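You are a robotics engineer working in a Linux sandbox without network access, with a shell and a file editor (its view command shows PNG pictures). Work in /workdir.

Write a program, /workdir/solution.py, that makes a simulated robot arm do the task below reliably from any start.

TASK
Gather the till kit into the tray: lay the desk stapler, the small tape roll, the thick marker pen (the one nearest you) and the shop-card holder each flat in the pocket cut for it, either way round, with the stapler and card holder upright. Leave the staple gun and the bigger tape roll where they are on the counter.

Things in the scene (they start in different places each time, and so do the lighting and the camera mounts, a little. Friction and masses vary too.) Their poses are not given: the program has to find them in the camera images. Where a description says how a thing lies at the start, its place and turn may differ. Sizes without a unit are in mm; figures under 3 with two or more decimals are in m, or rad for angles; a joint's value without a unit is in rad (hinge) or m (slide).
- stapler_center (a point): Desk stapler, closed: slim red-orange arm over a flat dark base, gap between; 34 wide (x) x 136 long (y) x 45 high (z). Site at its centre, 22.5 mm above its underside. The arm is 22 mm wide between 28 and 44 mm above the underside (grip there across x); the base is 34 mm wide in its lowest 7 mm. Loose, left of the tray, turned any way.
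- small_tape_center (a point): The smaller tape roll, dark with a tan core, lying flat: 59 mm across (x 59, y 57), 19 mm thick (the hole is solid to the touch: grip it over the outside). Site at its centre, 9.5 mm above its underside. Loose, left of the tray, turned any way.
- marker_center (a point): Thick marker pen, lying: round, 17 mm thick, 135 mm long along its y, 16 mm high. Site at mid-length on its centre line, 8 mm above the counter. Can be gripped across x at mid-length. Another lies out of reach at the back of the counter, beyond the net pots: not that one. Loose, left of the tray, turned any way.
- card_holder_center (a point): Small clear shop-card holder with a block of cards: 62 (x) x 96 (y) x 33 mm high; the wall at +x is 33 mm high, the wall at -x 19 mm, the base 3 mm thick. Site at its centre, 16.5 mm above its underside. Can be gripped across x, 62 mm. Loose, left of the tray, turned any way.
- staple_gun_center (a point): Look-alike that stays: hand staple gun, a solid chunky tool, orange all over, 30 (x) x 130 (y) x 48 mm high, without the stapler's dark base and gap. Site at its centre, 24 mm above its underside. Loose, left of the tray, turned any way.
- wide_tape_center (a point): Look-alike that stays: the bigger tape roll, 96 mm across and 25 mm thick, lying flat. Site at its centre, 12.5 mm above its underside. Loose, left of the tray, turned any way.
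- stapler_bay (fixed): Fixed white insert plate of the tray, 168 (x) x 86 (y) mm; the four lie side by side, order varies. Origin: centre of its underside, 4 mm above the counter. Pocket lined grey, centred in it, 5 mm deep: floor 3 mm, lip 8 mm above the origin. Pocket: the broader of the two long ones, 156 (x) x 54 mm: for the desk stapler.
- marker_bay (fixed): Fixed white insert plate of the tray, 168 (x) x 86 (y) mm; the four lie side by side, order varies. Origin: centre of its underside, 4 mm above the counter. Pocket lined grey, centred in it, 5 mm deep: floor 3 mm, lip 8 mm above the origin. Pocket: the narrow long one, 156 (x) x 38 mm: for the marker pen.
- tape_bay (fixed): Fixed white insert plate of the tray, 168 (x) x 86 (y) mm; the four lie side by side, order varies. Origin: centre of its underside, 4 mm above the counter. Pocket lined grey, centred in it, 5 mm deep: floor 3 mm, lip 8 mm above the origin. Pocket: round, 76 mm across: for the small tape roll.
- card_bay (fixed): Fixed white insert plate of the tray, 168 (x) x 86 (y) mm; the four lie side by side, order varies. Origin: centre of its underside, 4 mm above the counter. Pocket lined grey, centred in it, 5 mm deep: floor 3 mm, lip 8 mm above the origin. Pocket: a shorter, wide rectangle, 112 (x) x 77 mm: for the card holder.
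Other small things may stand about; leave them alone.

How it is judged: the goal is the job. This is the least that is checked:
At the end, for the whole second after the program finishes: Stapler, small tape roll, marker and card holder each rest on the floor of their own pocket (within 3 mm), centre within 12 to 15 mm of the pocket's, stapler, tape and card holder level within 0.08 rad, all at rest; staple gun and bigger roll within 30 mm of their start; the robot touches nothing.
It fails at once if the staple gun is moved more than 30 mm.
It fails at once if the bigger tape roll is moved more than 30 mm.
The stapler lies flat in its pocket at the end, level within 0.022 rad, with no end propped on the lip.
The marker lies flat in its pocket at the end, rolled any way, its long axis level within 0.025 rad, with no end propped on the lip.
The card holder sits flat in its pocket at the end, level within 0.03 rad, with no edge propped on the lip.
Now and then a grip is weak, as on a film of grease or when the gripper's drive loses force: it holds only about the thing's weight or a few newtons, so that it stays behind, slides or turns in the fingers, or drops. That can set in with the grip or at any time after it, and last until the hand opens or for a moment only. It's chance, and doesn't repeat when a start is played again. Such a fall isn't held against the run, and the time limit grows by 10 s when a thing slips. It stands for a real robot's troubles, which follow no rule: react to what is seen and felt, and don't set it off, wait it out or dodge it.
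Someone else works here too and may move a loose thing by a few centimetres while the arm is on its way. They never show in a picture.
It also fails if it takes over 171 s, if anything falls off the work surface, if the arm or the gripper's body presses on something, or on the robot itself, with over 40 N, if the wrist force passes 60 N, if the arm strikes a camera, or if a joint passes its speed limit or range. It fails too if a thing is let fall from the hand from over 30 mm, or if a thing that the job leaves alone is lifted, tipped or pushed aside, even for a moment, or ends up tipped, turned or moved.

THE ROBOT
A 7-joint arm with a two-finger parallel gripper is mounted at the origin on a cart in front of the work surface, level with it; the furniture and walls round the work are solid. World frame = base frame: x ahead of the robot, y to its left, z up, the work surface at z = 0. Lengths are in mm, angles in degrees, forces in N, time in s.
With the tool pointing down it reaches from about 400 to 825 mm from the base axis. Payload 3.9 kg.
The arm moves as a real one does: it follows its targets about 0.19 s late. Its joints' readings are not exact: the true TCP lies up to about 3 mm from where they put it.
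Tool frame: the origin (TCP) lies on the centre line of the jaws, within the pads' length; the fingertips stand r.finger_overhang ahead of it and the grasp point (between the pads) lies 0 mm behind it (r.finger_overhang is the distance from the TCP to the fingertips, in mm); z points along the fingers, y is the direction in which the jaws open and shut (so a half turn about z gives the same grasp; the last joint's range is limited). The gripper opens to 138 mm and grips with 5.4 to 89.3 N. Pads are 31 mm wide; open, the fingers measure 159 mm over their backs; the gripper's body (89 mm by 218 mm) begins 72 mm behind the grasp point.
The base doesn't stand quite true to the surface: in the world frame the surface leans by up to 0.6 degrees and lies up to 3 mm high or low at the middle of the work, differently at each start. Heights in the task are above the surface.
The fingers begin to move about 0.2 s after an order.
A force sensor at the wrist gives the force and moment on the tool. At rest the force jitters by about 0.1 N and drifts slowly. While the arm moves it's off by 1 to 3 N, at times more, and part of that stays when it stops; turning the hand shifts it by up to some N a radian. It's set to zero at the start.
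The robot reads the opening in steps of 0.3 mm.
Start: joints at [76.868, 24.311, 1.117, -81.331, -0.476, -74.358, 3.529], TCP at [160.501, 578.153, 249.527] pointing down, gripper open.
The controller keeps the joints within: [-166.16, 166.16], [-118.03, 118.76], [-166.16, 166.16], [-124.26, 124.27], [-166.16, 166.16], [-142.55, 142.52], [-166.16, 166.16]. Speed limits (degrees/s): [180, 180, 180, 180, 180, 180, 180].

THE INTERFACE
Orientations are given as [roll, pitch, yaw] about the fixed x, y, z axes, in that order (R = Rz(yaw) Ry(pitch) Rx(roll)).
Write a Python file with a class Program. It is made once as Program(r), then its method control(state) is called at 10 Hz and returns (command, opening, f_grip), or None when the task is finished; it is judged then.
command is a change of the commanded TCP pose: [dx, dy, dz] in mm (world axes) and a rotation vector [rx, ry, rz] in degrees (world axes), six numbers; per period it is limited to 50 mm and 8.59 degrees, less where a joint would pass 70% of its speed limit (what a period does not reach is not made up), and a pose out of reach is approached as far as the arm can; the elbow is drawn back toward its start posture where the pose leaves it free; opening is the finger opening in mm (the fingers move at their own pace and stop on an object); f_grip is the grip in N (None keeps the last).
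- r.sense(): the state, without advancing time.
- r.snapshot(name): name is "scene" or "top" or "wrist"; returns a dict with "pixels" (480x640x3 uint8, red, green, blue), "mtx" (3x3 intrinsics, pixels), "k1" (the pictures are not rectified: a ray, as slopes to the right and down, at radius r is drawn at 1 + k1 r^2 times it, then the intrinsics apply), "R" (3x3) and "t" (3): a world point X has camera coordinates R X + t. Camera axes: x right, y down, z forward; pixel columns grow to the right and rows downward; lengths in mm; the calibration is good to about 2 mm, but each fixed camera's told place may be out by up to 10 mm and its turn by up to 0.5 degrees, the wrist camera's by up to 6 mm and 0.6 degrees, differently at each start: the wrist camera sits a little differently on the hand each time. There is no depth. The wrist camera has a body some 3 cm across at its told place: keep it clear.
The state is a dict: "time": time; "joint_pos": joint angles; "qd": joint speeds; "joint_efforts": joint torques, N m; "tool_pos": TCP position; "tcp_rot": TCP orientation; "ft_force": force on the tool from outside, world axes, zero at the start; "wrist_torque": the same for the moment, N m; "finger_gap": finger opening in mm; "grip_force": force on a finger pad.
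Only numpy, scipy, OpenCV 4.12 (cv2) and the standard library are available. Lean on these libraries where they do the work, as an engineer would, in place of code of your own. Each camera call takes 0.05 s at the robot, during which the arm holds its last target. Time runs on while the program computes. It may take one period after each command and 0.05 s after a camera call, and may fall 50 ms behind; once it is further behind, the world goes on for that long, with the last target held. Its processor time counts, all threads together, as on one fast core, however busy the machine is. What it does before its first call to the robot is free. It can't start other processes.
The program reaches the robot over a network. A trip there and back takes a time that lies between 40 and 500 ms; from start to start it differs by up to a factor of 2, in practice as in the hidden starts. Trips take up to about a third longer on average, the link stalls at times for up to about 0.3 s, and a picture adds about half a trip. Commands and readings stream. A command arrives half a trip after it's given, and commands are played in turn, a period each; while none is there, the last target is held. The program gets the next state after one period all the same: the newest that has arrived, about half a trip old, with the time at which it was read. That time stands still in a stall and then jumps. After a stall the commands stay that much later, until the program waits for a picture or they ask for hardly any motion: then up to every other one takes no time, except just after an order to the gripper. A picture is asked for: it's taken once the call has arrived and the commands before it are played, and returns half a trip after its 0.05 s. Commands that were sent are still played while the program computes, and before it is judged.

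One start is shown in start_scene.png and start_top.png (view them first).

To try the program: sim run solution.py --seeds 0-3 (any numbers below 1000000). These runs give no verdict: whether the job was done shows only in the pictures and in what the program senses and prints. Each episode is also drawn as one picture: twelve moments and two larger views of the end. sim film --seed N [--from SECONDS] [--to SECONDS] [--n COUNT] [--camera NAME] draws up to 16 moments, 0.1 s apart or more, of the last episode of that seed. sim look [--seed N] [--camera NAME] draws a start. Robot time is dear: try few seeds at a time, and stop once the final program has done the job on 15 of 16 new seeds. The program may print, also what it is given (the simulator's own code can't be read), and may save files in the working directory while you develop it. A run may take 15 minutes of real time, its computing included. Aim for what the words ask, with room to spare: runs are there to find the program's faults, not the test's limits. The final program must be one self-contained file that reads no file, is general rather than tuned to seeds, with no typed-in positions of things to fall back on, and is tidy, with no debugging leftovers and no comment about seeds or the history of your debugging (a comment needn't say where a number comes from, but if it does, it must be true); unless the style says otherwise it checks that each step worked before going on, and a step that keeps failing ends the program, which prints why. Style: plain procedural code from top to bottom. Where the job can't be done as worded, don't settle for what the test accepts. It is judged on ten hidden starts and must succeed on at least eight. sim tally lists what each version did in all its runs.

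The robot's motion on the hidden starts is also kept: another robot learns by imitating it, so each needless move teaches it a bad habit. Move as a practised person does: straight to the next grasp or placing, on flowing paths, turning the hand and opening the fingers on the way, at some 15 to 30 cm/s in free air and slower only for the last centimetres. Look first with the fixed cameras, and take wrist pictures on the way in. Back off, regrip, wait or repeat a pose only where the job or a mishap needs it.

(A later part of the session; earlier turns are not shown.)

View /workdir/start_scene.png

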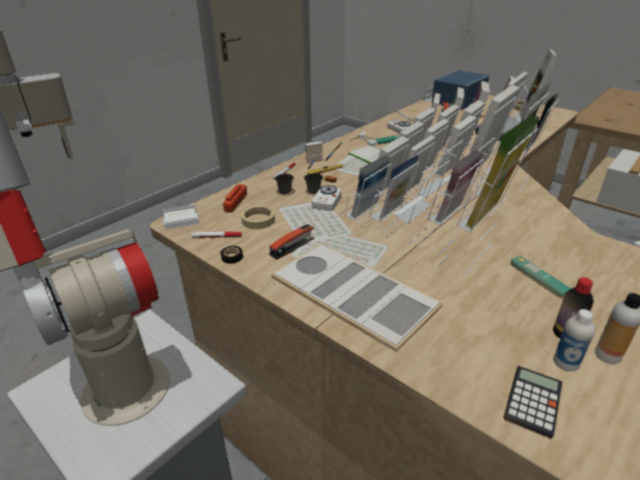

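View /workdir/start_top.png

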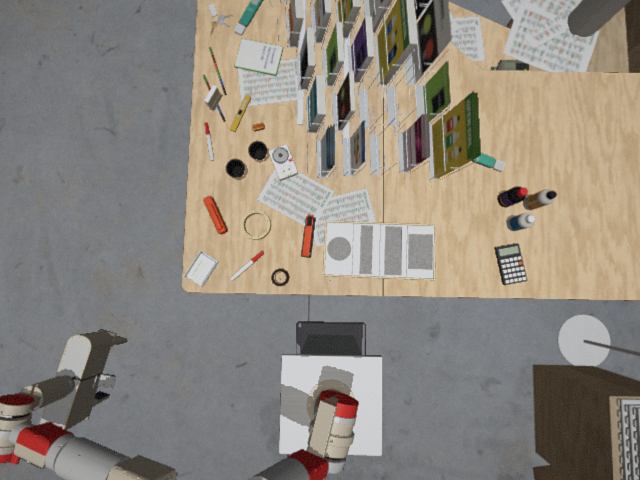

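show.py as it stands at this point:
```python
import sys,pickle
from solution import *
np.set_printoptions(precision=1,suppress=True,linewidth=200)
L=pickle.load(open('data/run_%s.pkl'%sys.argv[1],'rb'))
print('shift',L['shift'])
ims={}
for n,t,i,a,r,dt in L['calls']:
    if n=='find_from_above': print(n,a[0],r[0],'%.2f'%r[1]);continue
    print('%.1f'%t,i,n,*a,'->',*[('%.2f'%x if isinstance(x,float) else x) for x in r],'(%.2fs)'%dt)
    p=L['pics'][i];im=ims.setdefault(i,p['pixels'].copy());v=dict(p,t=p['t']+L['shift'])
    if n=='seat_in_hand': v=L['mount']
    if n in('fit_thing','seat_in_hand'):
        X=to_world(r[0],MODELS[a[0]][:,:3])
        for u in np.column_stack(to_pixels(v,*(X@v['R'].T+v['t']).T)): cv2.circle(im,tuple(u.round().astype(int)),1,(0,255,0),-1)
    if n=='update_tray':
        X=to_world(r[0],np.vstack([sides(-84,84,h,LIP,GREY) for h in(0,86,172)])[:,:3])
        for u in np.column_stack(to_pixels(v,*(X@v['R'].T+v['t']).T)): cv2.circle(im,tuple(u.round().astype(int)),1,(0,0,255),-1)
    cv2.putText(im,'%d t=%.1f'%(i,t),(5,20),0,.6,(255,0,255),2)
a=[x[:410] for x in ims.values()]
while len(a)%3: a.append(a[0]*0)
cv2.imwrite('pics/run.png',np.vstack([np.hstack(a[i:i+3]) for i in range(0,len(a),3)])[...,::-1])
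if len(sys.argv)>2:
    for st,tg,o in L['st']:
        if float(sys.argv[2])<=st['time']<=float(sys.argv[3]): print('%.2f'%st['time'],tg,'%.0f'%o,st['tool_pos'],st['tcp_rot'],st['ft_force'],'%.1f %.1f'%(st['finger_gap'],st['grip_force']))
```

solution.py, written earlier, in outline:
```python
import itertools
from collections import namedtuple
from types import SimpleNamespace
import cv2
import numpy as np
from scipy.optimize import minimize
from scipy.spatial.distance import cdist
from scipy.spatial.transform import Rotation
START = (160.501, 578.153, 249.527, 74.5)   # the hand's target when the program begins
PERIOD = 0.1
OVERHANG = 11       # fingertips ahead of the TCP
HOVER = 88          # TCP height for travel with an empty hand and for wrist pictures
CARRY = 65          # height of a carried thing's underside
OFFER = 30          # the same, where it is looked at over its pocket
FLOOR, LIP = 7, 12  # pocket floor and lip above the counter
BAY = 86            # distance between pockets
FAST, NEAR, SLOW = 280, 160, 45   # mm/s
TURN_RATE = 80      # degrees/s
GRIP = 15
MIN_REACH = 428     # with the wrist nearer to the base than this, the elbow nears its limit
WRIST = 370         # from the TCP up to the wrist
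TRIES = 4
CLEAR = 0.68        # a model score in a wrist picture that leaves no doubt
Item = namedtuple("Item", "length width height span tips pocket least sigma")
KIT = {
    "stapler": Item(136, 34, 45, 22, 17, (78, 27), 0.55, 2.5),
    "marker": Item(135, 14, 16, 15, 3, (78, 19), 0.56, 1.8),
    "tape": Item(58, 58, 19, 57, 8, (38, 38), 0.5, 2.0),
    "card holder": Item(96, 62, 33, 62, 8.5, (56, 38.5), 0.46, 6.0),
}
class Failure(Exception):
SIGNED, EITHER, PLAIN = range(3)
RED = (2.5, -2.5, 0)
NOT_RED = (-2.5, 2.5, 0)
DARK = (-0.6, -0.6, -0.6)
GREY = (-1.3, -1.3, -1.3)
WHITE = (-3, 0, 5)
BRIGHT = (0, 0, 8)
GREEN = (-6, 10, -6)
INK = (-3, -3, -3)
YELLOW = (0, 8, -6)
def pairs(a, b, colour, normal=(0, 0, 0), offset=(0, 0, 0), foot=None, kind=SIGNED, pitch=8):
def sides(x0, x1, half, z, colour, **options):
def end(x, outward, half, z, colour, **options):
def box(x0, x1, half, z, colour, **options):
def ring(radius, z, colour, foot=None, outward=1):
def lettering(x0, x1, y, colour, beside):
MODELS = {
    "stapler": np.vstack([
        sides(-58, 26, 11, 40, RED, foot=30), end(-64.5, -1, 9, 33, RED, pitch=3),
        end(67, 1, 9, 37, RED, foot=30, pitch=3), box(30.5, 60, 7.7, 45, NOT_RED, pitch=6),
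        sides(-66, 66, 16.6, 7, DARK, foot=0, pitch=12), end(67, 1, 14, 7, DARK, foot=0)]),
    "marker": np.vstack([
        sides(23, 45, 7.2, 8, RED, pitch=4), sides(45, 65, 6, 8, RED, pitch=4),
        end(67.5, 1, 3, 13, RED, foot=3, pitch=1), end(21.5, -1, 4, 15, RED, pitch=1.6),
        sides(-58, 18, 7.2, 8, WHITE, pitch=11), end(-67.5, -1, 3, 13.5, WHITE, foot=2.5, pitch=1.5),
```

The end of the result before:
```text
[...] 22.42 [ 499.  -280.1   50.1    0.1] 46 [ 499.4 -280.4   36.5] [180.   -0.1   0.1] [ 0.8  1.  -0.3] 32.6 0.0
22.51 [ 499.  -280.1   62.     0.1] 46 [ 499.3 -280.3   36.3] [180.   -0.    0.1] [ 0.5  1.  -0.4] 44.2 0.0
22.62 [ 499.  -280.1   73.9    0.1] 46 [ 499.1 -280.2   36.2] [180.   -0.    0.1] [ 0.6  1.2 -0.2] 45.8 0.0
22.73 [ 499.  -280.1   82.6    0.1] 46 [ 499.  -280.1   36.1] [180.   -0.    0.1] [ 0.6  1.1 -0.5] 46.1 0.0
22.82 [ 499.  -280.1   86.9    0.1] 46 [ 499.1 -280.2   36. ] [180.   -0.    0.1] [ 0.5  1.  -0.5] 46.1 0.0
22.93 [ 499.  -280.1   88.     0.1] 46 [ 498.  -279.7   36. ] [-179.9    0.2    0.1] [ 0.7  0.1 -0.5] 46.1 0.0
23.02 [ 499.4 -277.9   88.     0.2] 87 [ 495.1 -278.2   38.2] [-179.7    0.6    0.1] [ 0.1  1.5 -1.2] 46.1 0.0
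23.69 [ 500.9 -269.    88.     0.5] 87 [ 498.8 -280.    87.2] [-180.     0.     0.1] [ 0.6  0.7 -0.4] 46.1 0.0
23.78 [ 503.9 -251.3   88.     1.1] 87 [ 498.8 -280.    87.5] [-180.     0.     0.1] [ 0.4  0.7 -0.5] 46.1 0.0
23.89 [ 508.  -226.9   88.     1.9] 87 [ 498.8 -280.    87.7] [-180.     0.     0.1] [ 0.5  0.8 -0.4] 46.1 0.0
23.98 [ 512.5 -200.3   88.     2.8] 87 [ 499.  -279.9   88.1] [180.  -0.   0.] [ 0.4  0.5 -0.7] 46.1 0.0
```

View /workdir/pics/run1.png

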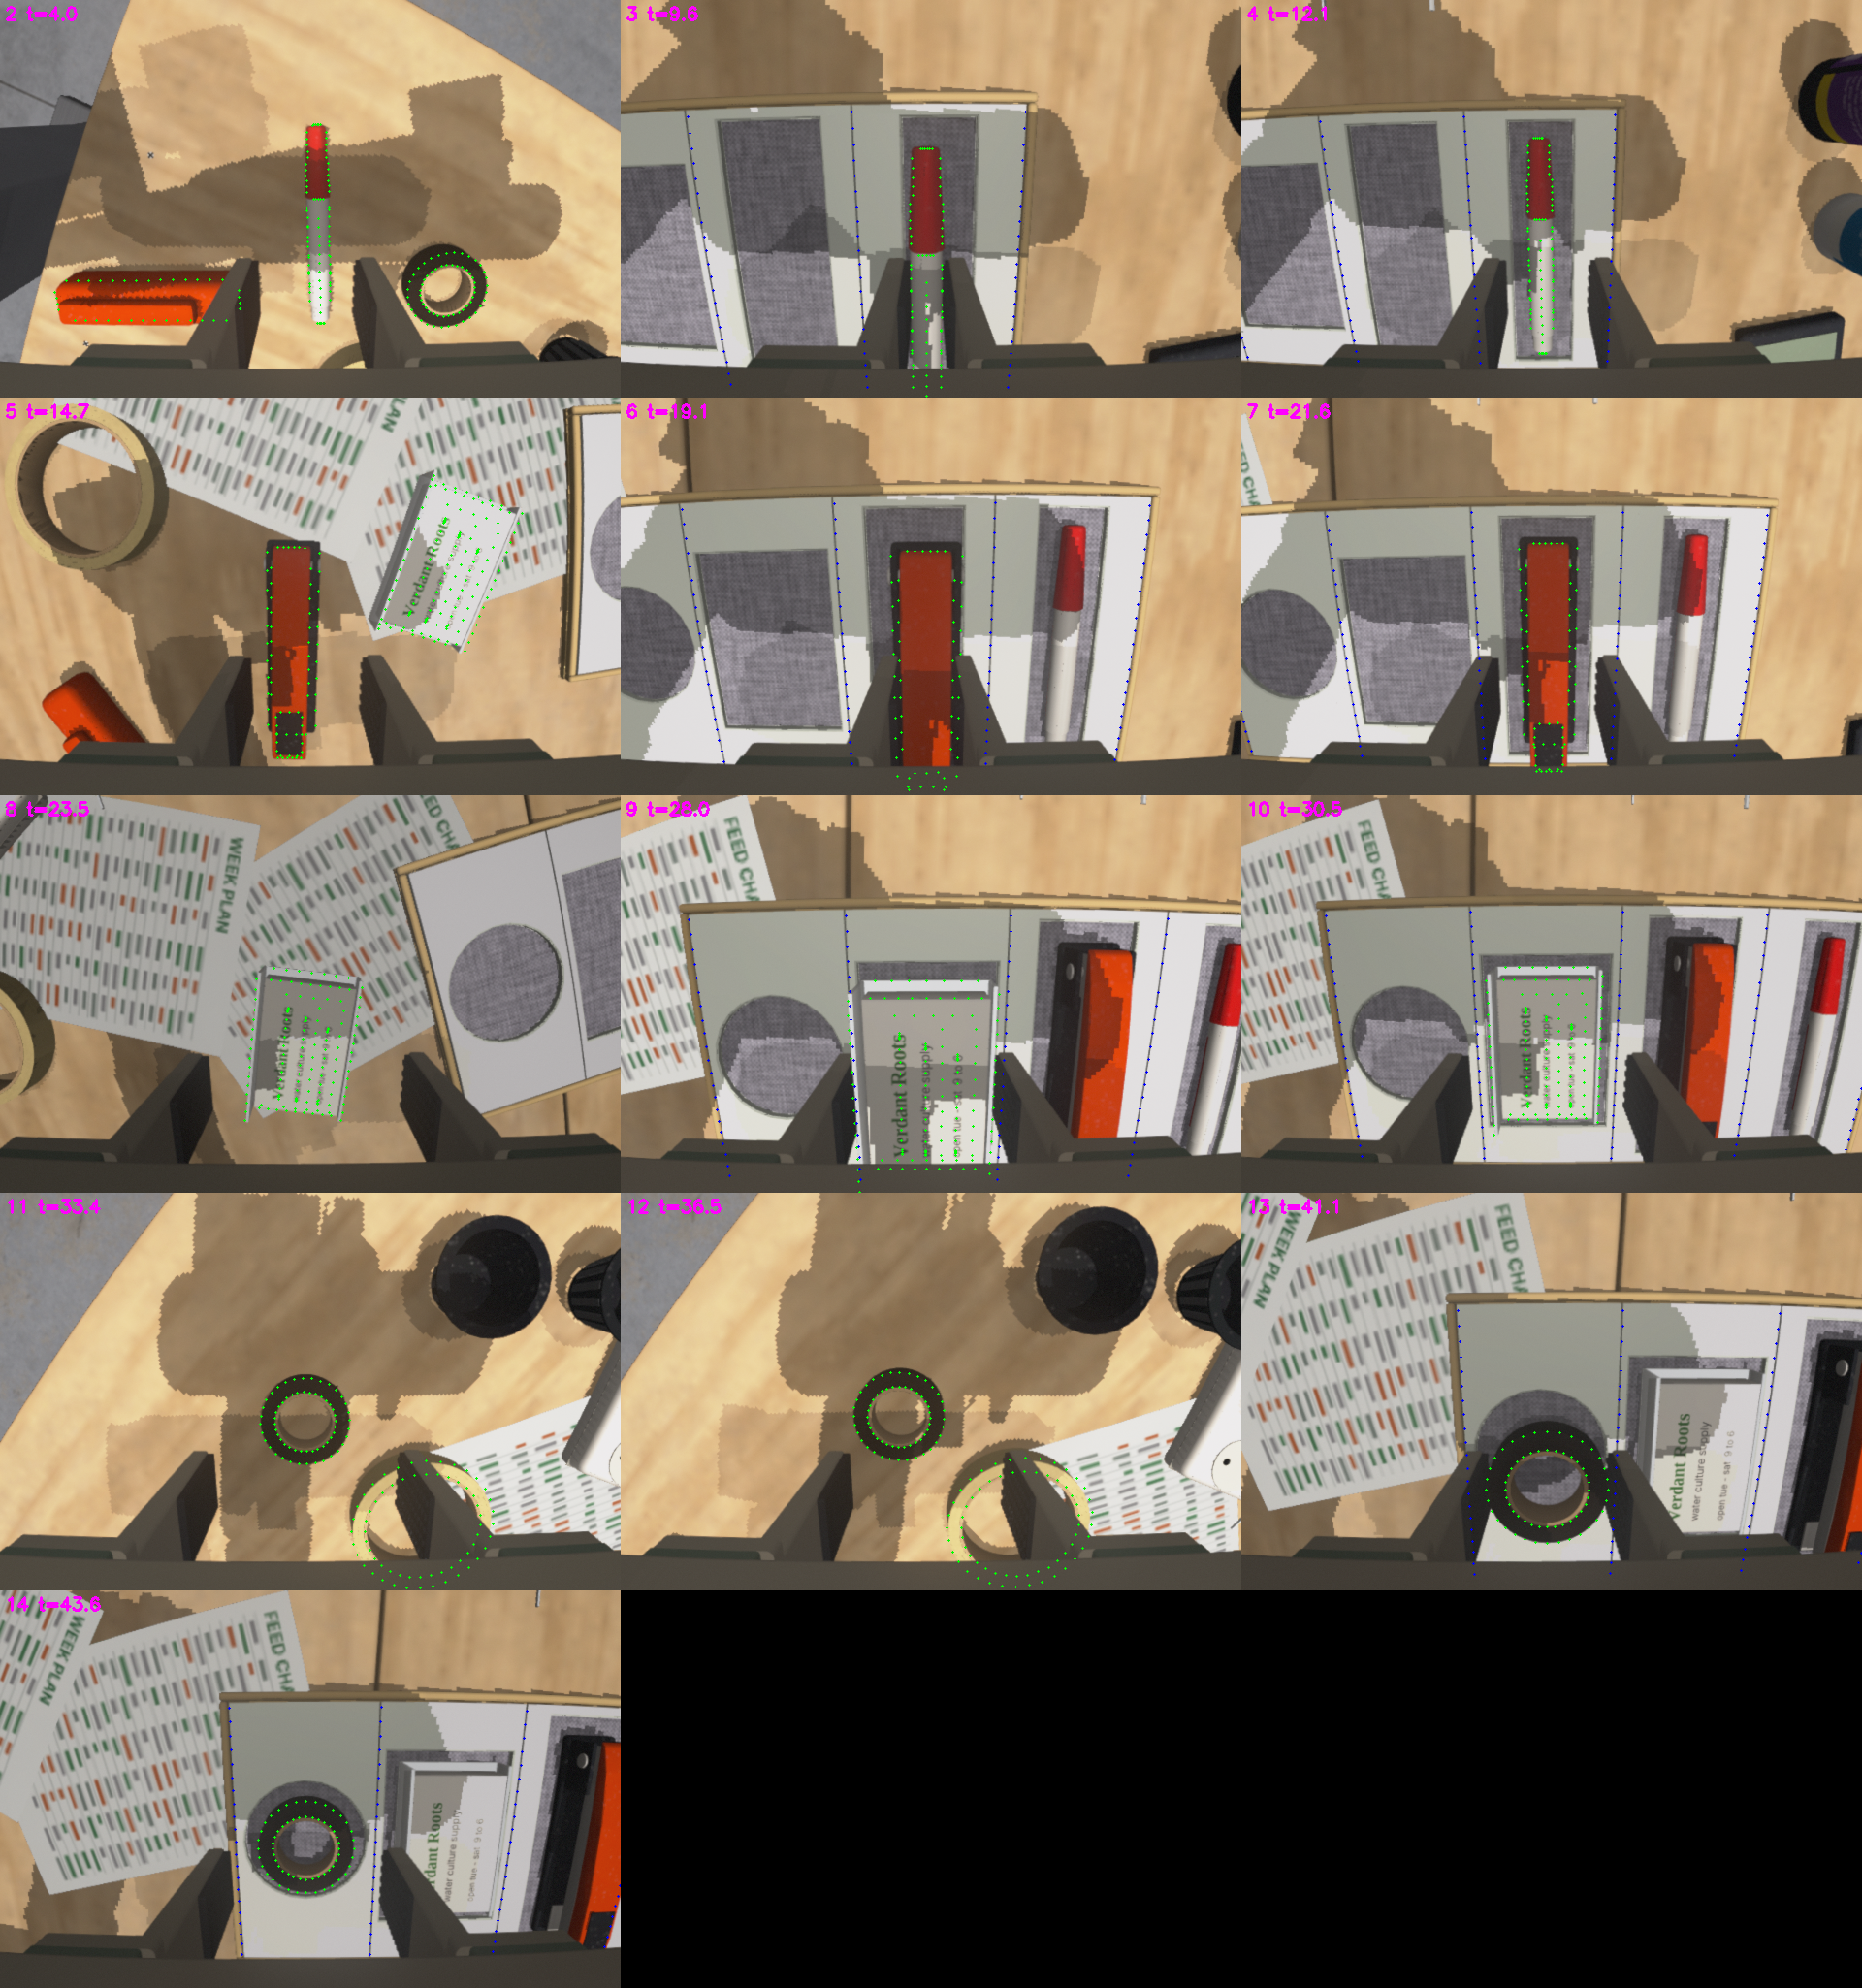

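```bash
cd /workdir; python3 show.py 544.22 10.3 12 | head -34 | cut -c1-190; python3 show.py 544.22 10.3 12 | tail -17; python3 show.py 544.22 5.5 6.8 | tail -13;  python3 refit.py "card holder" data/run_544.86.pkl data/run_505.73.pkl data/run_544.22.pkl
cat > inject.py <<'E'

_P0=Program
class Program(_P0):
    n=0;k=0;held=0
    def control(s,st):
        c=super().control(st)
        if c is None: return c
        s.held=s.held+1 if c[1]==0 and np.hypot(*c[0][:2])>15 else 0
        if s.held==4+3*(s.n//2%2):
            s.n+=1
            if s.n%2: s.k=2;print('inject at',st['time'],s.arm.target)
        if s.k>0:
            s.k-=1;return c[0],st['finger_gap']+6,c[2]
        return c
E
cat solution.py inject.py tail.py > dev.py; sim run dev.py --seeds 30
```

View /workdir/pics/re_card.png

```text
shift [-2.2  1.1  4.6]
find_from_above stapler [617.5 336.1   0.   31.5   0. ] 0.71
find_from_above staple gun [598.6 110.5   0.   78.1   0. ] 0.88
find_from_above tape [455.1 132.6   0.    0.    0. ] 0.90
find_from_above big tape [431.6 280.1   0.    0.    0. ] 0.45
find_from_above marker [678.2 259.9   0.    2.1   0. ] 0.85
find_from_above card holder [412.4 422.8   0.  -58.4   0. ] 0.72
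3.7 2 fit_thing card holder [412.4 422.8   0.  -58.4   0. ] 24 18 -> [410.2 414.7   0.  -59.    0. ] 0.88 (0.04s)
3.7 2 note_height card holder [410.2 414.7   0.  -59.    0. ] -> [410.2 414.7  -0.1 -59.    0. ] (array([410.3, 414.7,  -0.6]), np.float64(8.21389962237113)) (0.02s)
9.7 3 seat_in_hand card holder [   0.     0.   -19.5 -180.     0. ] -> [   0.     0.   -19.5 -180.     0. ] 0.00 (0.04s)
9.7 3 update_tray -> [ 512.2 -225.7    0.5    4.3    0. ] True (0.04s)
12.4 4 update_tray -> [ 512.6 -226.4    1.1    4.3    0. ] True (0.04s)
12.4 4 fit_thing card holder [ 522.1 -354.7    8.1 -175.7    0. ] 20 12 -> [ 520.2 -354.6    8.1 -175.6    0. ] 0.76 (0.04s)
15.6 5 fit_thing marker [674.1 255.5   0.2   2.1   0. ] 24 18 -> [673.8 256.8   0.2   3.    0. ] 0.82 (0.02s)
15.6 5 note_height marker [673.8 256.8   0.2   3.    0. ] -> [672.7 256.9  -3.6   3.    0. ] (array([671.8, 256.8,  -7.2]), np.float64(2.5463487412560277)) (0.03s)
15.6 5 fit_thing stapler [612.  333.   -3.9  31.5   0. ] 32 12 -> [615.4 336.4  -3.9  29.6   0. ] 0.80 (0.03s)
20.9 6 seat_in_hand marker [  0.   0. -14.   0.   0.] -> [ -0.8   0.  -14.    0.    0. ] 0.00 (0.03s)
20.9 6 update_tray -> [ 512.5 -226.3    2.8    4.4    0. ] True (0.04s)
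23.5 7 update_tray -> [ 512.5 -226.2    1.7    4.5    0. ] True (0.03s)
23.5 7 fit_thing marker [ 515.8 -270.2    8.7    4.2    0. ] 20 12 -> [ 517.3 -269.2    8.7    4.8    0. ] 0.84 (0.02s)
25.8 8 fit_thing tape [449.6 129.6  -1.6   0.    0. ] 24 18 -> [452.2 131.   -1.6   0.    0. ] 0.95 (0.02s)
25.8 8 note_height tape [452.2 131.   -1.6   0.    0. ] -> [452.1 131.   -1.8   0.    0. ] (array([451.9, 131. ,  -2.4]), np.float64(2.3146677986367488)) (0.02s)
30.1 9 seat_in_hand tape [  0.   0. -19.   0.   0.] -> [ -0.1   0.  -19.    0.    0. ] 0.00 (0.03s)
30.1 9 update_tray -> [ 511.8 -225.1    3.     4.5    0. ] True (0.04s)
32.9 10 update_tray -> [ 512.4 -225.     2.9    4.5    0. ] True (0.03s)
32.9 10 fit_thing tape [ 508.6 -182.2    9.9    4.5    0. ] 20 12 -> [ 509.3 -182.4    9.9    4.5    0. ] 0.94 (0.02s)
35.6 11 fit_thing stapler [615.4 336.4  -4.1  29.6   0. ] 24 18 -> [615.7 336.2  -4.1  32.    0. ] 0.96 (0.03s)
35.6 11 note_height stapler [615.7 336.2  -4.1  32.    0. ] -> [615.6 336.2  -4.5  32.    0. ] (array([615.5, 336.1,  -5.3]), np.float64(2.8324716137668746)) (0.03s)
40.3 12 seat_in_hand stapler [  0.   0. -28.   0.   0.] -> [ -0.5   0.  -28.    0.    0. ] 0.00 (0.03s)
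40.3 12 update_tray -> [ 512.4 -223.7    2.9    4.7    0. ] True (0.03s)
43.0 13 update_tray -> [ 512.3 -223.3    3.8    4.7    0. ] True (0.04s)
43.0 13 fit_thing stapler [502.3 -95.   10.8   4.6   0. ] 20 12 -> [502.1 -95.4  10.8   4.5   0. ] 0.87 (0.02s)
10.30 [ 521.9 -354.4   31.4    4.3] 0 [ 526.9 -358.6   47.9] [179.9  -0.1   4.8] [ 1.3  0.2 -0.4] 62.1 15.0
10.41 [ 521.9 -354.4   28.7    4.3] 0 [ 524.5 -357.1   43.9] [-180.     0.1    4.6] [ 0.6  0.7 -1.4] 62.1 15.0
10.30 [ 521.9 -354.4   31.4    4.3] 0 [ 526.9 -358.6   47.9] [179.9  -0.1   4.8] [ 1.3  0.2 -0.4] 62.1 15.0
10.41 [ 521.9 -354.4   28.7    4.3] 0 [ 524.5 -357.1   43.9] [-180.     0.1    4.6] [ 0.6  0.7 -1.4] 62.1 15.0
10.51 [ 521.9 -354.4   27.3    4.3] 0 [ 523.1 -355.9   40. ] [-179.9    0.1    4.5] [ 1.4  0.7 -1.4] 62.1 15.0
10.60 [ 521.9 -354.4   27.     4.3] 0 [ 522.4 -355.1   36.8] [-179.9    0.1    4.4] [ 0.4  0.5 -1.5] 62.1 15.0
10.70 [ 521.9 -354.4   27.     4.3] 0 [ 522.1 -354.7   34. ] [-180.     0.1    4.3] [0.9 1.8 4.9] 61.8 15.0
10.81 [ 521.9 -354.4   27.     4.3] 74 [ 522.1 -354.5   33.4] [-180.     0.1    4.4] [ 0.3  1.8 12.3] 61.8 15.0
10.92 [ 521.9 -354.4   27.     4.3] 74 [ 522.2 -354.4   33. ] [180.    0.2   4.5] [-1.8  2.8 21.8] 61.8 15.1
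11.02 [ 521.9 -354.4   27.     4.3] 74 [ 522.1 -354.5   32.9] [180.    0.1   4.5] [-2.2  3.2 24.2] 61.8 15.1
11.11 [ 521.9 -354.4   27.     4.3] 74 [ 522.1 -354.4   32.9] [180.    0.1   4.5] [-2.4  3.3 25. ] 61.8 15.1
11.21 [ 521.9 -354.4   27.     4.3] 74 [ 522.2 -354.4   32.9] [180.    0.1   4.5] [-2.5  3.5 25.3] 61.8 15.1
11.31 [ 521.9 -354.4   28.2    4.3] 74 [ 522.  -353.2   27.6] [-179.9   -0.     4.3] [ 2.7  2.6 -4. ] 71.7 0.0
11.41 [ 521.9 -354.4   33.3    4.3] 74 [ 522.6 -355.5   26.4] [179.9  -0.1   4.2] [ 4.1 -3.6 -4.8] 73.6 0.0
11.49 [ 521.9 -354.4   43.5    4.3] 74 [ 520.7 -353.9   26.8] [-179.8    0.2    4.3] [0.4 0.4 2.2] 73.9 0.0
11.60 [ 521.9 -354.4   57.5    4.3] 74 [ 521.4 -354.2   26.2] [-179.9    0.2    4.3] [0.6 0.7 3.7] 73.9 1.0
11.72 [ 521.9 -354.4   71.5    4.3] 74 [ 521.4 -354.2   26.2] [-179.9    0.1    4.2] [ 0.7  0.7 -0.8] 73.9 0.0
11.82 [ 521.9 -354.4   81.6    4.3] 74 [ 521.7 -354.4   29. ] [180.    0.    4.2] [ 1.1  0.1 -0.8] 73.9 0.0
11.91 [ 521.9 -354.4   86.7    4.3] 74 [ 520.4 -353.8   35.2] [-180.     0.1    4.2] [ 1.6  1.3 -1.8] 73.9 0.0
5.58 [410.2 414.7  25.9 121. ] 0 [410.  414.6  19.5] [180.  -0. 121.] [ 0.5 -0.6  1.3] 62.1 15.0
5.70 [410.2 414.7  36.3 121. ] 0 [410.  414.6  19.5] [180.  -0. 121.] [ 0.5 -0.3  2.6] 62.1 15.0
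5.79 [410.2 414.7  50.6 121. ] 0 [410.  414.6  19.5] [180.  -0. 121.] [ 0.5 -0.4  3. ] 62.1 15.0
5.90 [410.4 412.8  65.2 120.7] 0 [410.  414.6  19.5] [179.9  -0.  121. ] [ 0.7 -0.3  2.6] 62.1 15.0
5.98 [411.6 405.   76.2 119.6] 0 [409.7 414.3  19.5] [-180.   -0.  121.] [ 1.5  1.1 -0.2] 62.1 15.0
6.10 [414.1 388.5  82.3 117.1] 0 [405.1 409.2  24. ] [-178.9    0.3  121. ] [-1.6 -0.5 -3.3] 62.1 15.0
6.20 [417.6 364.8  84.3 113.5] 0 [407.6 411.5  37.3] [-179.4    0.2  121. ] [-1.1 -0.6 -0.9] 62.1 15.0
6.29 [421.5 338.2  84.5 109.5] 0 [410.6 414.1  51.9] [180.   -0.  120.9] [ 0.6  1.  -2.7] 62.1 15.0
6.39 [425.5 311.2  84.5 105.5] 0 [409.8 410.4  65.6] [180.   -0.  120.4] [-0.3 -1.7 -0.2] 62.1 15.0
6.49 [429.6 284.1  84.5 101.4] 0 [409.7 405.2  77.6] [179.8  -0.1 119.3] [-1.1 -1.4 -0. ] 62.1 15.0
6.59 [433.6 257.1  84.5  97.3] 0 [415.1 389.4  83.6] [179.4  -0.2 116.7] [-1.6  1.4 -1.5] 62.1 15.0
6.69 [437.6 230.1  84.5  93.3] 0 [417.9 360.3  84.7] [-179.9    0.1  112.9] [-0.3 -1.8 -2. ] 62.1 15.0
6.80 [441.6 203.   84.5  89.2] 0 [422.6 330.9  85.1] [-179.8    0.1  108.6] [-0.8  1.4  1. ] 62.1 15.0
0 544.86 24 [0. 0. 0. 0. 0.] 0.53 was 0.53 dz 2.8
seed 30: ran (77.66 s, 7.17 s of it while the program computed)
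  peaks (forces smoothed over 0.04 s; joint_speed as a share of its limit): {'wrist_N': 10.01, 'joint_speed': 0.32}
  printed:
    inject at 7.4333 [427.2  74.1  84.5   0.7]
    card holder: it slipped from the fingers
    inject at 12.375 [ 468.4 -146.    88.4   -5.1]
    card holder: it slipped from the fingers
    stapler: it slipped from the fingers
    inject at 41.35 [453.5 -11.7  79.   -8.7]
    marker: it slipped from the fingers
    marker: not where it was expected
    inject at 66.1917 [510.9  77.6  84.    2. ]
    tape: it slipped from the fingers
    The kit is in the tray.
    log 503.83
seed 30 drawn, picture: /workdir/pics/film_22_30.png
1 run
Traceback (most recent call last):
  File "/workdir/refit.py", line 16, in <module>
    S.refine=g;q,sc=seat_in_hand(arm,shot,hid,*a);S.refine=rf;v=L['mount']
               ^^^^
ValueError: too many values to unpack (expected 2)
```

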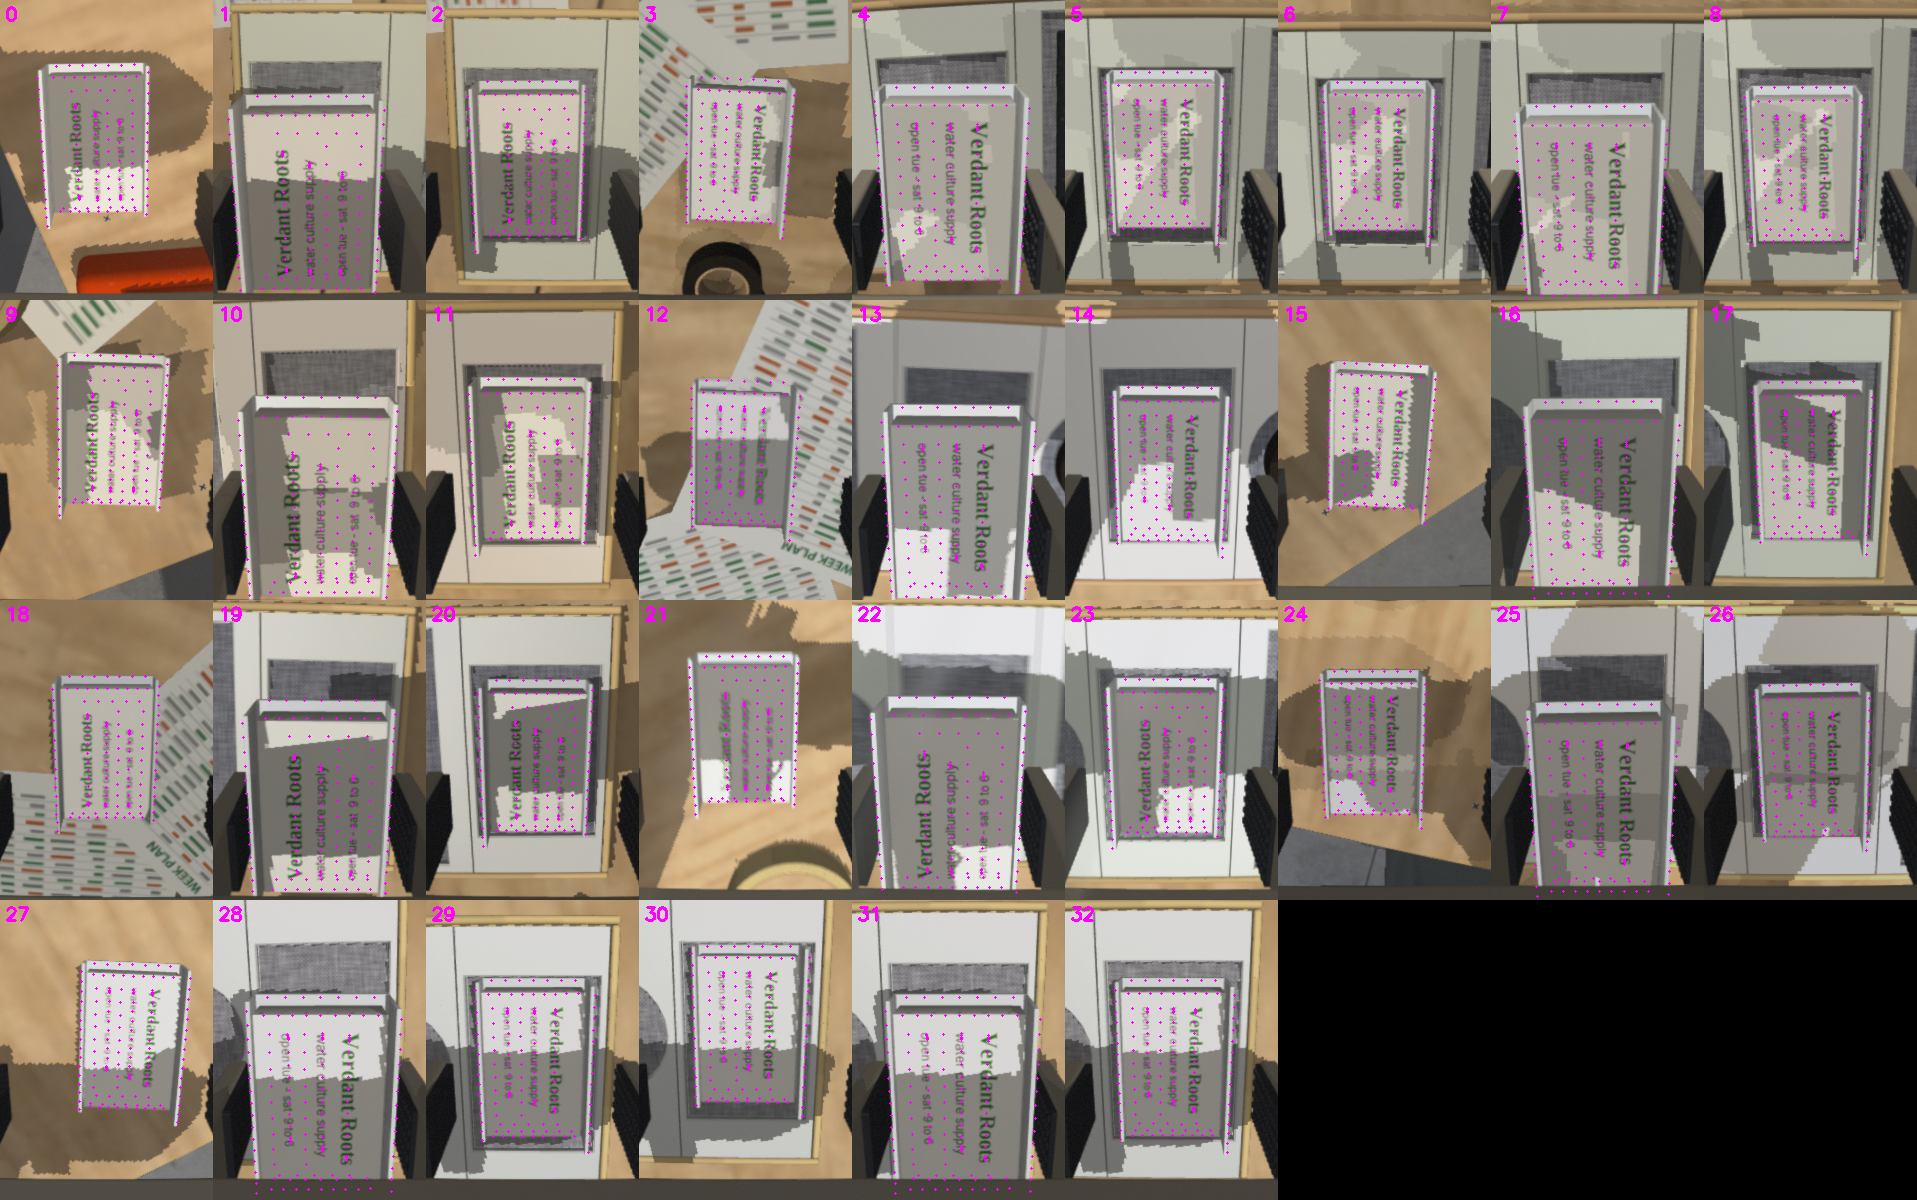

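```bash
cd /workdir; sed -i 's/q,sc=seat_in_hand/q=seat_in_hand/' refit.py; cat > hz.py <<'E'
import pickle,glob
from solution import *
import solution as S
np.set_printoptions(precision=1,suppress=True,linewidth=200)
def card(w,l,e,extra=False):
    m=[pairs((-48, w, 33), (48, w, 33), WHITE, (0, 1, 0), foot=0, pitch=6),
        pairs((-48, -w, 19), (48, -w, 19), WHITE, (0, -1, 0), foot=0, pitch=6),
        *[end(e * s, s, 27, 18, WHITE, pitch=6) for s in (-1, 1)],
        *[end(l * s, s, 28, 3, WHITE, foot=0) for s in (-1, 1)],
        lettering(-35.5, 28, 12, GREEN, 8), lettering(-36, 23, 0.5, INK, -7), lettering(-36, 18, -14, INK, -7),
        *[pairs((-39, y, 18), (33, y, 18), INK, offset=(5, 0, 0), kind=PLAIN) for y in (-7, -22)],
        pairs((35, -24, 18), (35, 18, 18), INK, offset=(0, 5, 0), kind=PLAIN)]
    return np.vstack(m)
res={}
for f in sorted(glob.glob('old/run*')+glob.glob('data/run*')):
    L=pickle.load(open(f,'rb'));H=[];tray=None;seen=set()
    for n,t,i,a,r,dt in L['calls']:
        if n=='update_tray': tray=r[0];H.append(('tray',r[0][:3],2.5,None,None))
        if n=='note_height' and a[0] not in seen:
            seen.add(a[0]);p=L['pics'][i]
            arm=SimpleNamespace(mount=L['mount'],camera_shift=L['shift'],r=SimpleNamespace(snapshot=lambda n:p,sense=lambda:p['st']))
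            shot,hid=wrist_picture(arm);v=make_view(shot,.8,hid);q=fit_thing(shot,hid,a[0],a[1],8,6)[0]
            H.append((a[0],refine(v,MODELS[a[0]],q,sorted(planar(a[0])+[2]),[1.5,1])[0][:3],1.5,v,q))
    if len(seen)<4: continue
    for n,p,s,v,q in H:
        if n=='tray':continue
        w=SimpleNamespace(tray=tray,heights=[(b,c) for a,b,c,_,_ in H if a not in(n,'card holder')]);z=counter_height(w,p)
        res.setdefault(n,[]).append(p[2]-z)
        if n=='card holder':
            for g in((31.4,48.4,43),(31.4,48.4,43.6),(31.6,48.6,43.6)): res.setdefault(g,[]).append(refine(v,card(*g),q,[0,1,2,3],[1.5,1])[0][2]-z)
for k,v in res.items(): print(k,'%.1f %.1f'%(np.mean(v),np.std(v)),np.array(v))
E
python3 hz.py; python3 refit.py "card holder" data/run_544.86.pkl data/run_505.73.pkl data/run_544.22.pkl; python3 show.py 503.83 | grep -v -e update_tray -e note_h
```

View /workdir/pics/re_card.png

View /workdir/pics/run.png

```text
card holder 3.0 1.9 [ 2.3  1.7  0.9  2.3  5.7  1.6  6.7  4.1  1.9  2.5 -0.4  3.7  1.   4.6  4.8  4.9]
(31.4, 48.4, 43) 1.8 2.1 [ 1.5  0.5 -0.8  1.9  4.1 -2.6  5.2  3.6  1.2  1.7 -1.2  2.4 -0.4  3.9  3.5  3.9]
(31.4, 48.4, 43.6) 0.5 1.8 [-0.2 -1.6 -2.   0.6  2.2  1.7  3.8  1.1 -0.7  0.6 -3.2  1.6 -1.4  2.1  1.1  2.5]
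(31.6, 48.6, 43.6) -0.2 2.1 [-0.8 -2.8 -2.6  0.1  1.8 -3.   3.5  0.9 -1.2  0.5 -3.9  1.  -2.3  1.9  1.2  1.9]
stapler 1.0 2.3 [-2.2  1.8  2.1  3.7  0.7  4.2  0.1 -2.   1.6  0.5 -1.1  3.9 -1.6 -1.3  5.1 -0.1]
marker -2.1 1.6 [-1.8 -2.5 -2.2 -4.5 -3.4 -2.6 -2.7 -1.6 -2.  -1.9 -1.1 -4.6  0.8  0.3 -3.9  0.5]
tape 0.2 1.5 [ 1.5  2.2 -0.9 -0.5 -0.4 -0.1  1.2  3.7 -0.6  0.9 -1.  -1.   0.9  0.5 -2.7 -0.6]
0 544.86 24 [0. 0. 0. 0. 0.] 0.53 was 0.53 dz 2.8
1 544.86   seat [  -1.3    0.   -19.5 -180.     0. ] 0.68 [   0.8    0.   -16.4 -180.     2.6] 0.71
2 544.86 20 [0. 0. 0. 0. 0.] 0.68 was 0.68 dz -0.2
3 505.73 24 [0. 0. 0. 0. 0.] 0.62 was 0.62 dz 3.1
4 505.73   seat [  0.6   0.  -19.5   0.    0. ] 0.50 [ 11.2   0.   -6.5   0.  -15.7] 0.66
5 505.73 20 [0. 0. 0. 0. 0.] 0.69 was 0.69 dz 0.4
6 544.22 24 [0. 0. 0. 0. 0.] 0.88 was 0.88 dz -0.6
7 544.22   seat [   0.     0.   -19.5 -180.     0. ] 0.79 [  -1.8    0.   -19.9 -180.    -4.7] 0.80
8 544.22 20 [0. 0. 0. 0. 0.] 0.76 was 0.76 dz 3.1
shift [-1.   3.3  4.2]
find_from_above stapler [527.1 405.6   0.   54.2   0. ] 0.62
find_from_above staple gun [406.5 336.8   0.   -0.1   0. ] 0.82
find_from_above tape [533.1 247.2   0.    0.    0. ] 0.74
find_from_above big tape [579.5  84.3   0.    0.    0. ] 0.57
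find_from_above marker [416.6  83.9   0.  161.6   0. ] 0.89
find_from_above card holder [394.7 172.7   0.    1.4   0. ] 0.84
4.8 2 fit_thing card holder [394.7 172.7   0.    1.4   0. ] 24 18 -> [407.8 181.6   0.    0.2   0. ] 0.85 (0.04s)
4.8 2 fit_thing marker [429.7  92.8   0.  161.6   0. ] 32 12 -> [430.1  90.6   0.  160.5   0. ] 0.98 (0.03s)
9.5 3 fit_thing card holder [436.6  48.3   0.    1.4   0. ] 24 18 -> [436.4  42.6   0.  -14.    0. ] 0.86 (0.04s)
9.5 3 fit_thing marker [430.1  90.6   0.1 160.5   0. ] 32 12 -> [423.1  69.9   0.1 166.9   0. ] 0.48 (0.03s)
14.3 4 fit_thing card holder [ 474.3 -173.3    7.    -3.8    0. ] 24 18 -> [ 474.9 -152.7    7.    -4.7    0. ] 0.54 (0.04s)
14.3 4 fit_thing card holder [ 474.3 -173.3    7.    -3.8    0. ] 76 180 -> [ 474.9 -152.7    7.    -4.7    0. ] 0.54 (0.73s)
18.9 5 seat_in_hand card holder [  0.    0.  -19.5   0.    0. ] -> [  1.    0.  -19.5   0.    0. ] 0.00 (0.04s)
21.6 6 fit_thing card holder [ 492.6 -310.7    9.7    2.1    0. ] 20 12 -> [ 495.1 -311.4    9.7    1.8    0. ] 0.70 (0.03s)
25.0 7 fit_thing stapler [539.  407.9   0.7  54.2   0. ] 24 18 -> [541.9 420.7   0.7  54.3   0. ] 0.86 (0.02s)
28.3 8 fit_thing stapler [539.  417.2  -1.3  54.3   0. ] 24 18 -> [539.8 418.3  -1.3  54.2   0. ] 0.84 (0.02s)
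33.7 9 seat_in_hand stapler [  0.   0. -28.   0.   0.] -> [ -2.2   0.  -28.    0.    0. ] 0.00 (0.03s)
36.4 10 fit_thing stapler [ 492.8 -224.5   10.7    1.8    0. ] 20 12 -> [ 492.6 -224.6   10.7    1.8    0. ] 0.87 (0.02s)
38.4 11 fit_thing marker [430.1  90.6   0.2 160.5   0. ] 24 18 -> [427.   87.1   0.2 163.1   0. ] 0.90 (0.03s)
43.9 12 fit_thing marker [ 466.4  -57.2   10.7 -184.3    0. ] 24 18 -> [ 458.9  -79.5   10.7 -202.6    0. ] 0.22 (0.03s)
43.9 12 fit_thing marker [ 466.4  -57.2   10.7 -184.3    0. ] 76 180 -> [ 501.2  -99.    10.7 -178.2    0. ] 0.43 (0.52s)
find_from_above marker [ 496.  -260.6    0.  -178.5    0. ] 0.53
find_from_above marker [443.5 -26.9   0.  170.7   0. ] 0.75
54.9 15 fit_thing marker [458.  -12.2  10.7 170.7   0. ] 24 18 -> [455.7 -21.8  10.7 171.    0. ] 0.76 (0.03s)
58.3 16 seat_in_hand marker [   0.     0.   -16.5 -180.     0. ] -> [  -3.1    0.   -16.5 -180.     0. ] 0.00 (0.03s)
61.0 17 fit_thing marker [ 491.2 -137.2    8.9 -178.     0. ] 20 12 -> [ 490.  -137.2    8.9 -177.6    0. ] 0.76 (0.02s)
63.2 18 fit_thing tape [547.6 261.8  -1.8   0.    0. ] 24 18 -> [547.2 257.8  -1.8   0.    0. ] 0.87 (0.02s)
69.2 19 fit_thing tape [507.7  40.5   0.1   1.9   0. ] 24 18 -> [519.   34.2   0.1   1.9   0. ] 0.95 (0.02s)
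69.2 19 fit_thing big tape [593.7  95.   -0.6   0.    0. ] 32 12 -> [592.   92.   -0.6   0.    0. ] 0.67 (0.02s)
73.5 20 seat_in_hand tape [  0.   0. -19.   0.   0.] -> [ -0.7   0.  -19.    0.    0. ] 0.00 (0.03s)
76.2 21 fit_thing tape [485.1 -50.    7.5   1.7   0. ] 20 12 -> [484.8 -49.7   7.5   1.7   0. ] 0.94 (0.02s)
```

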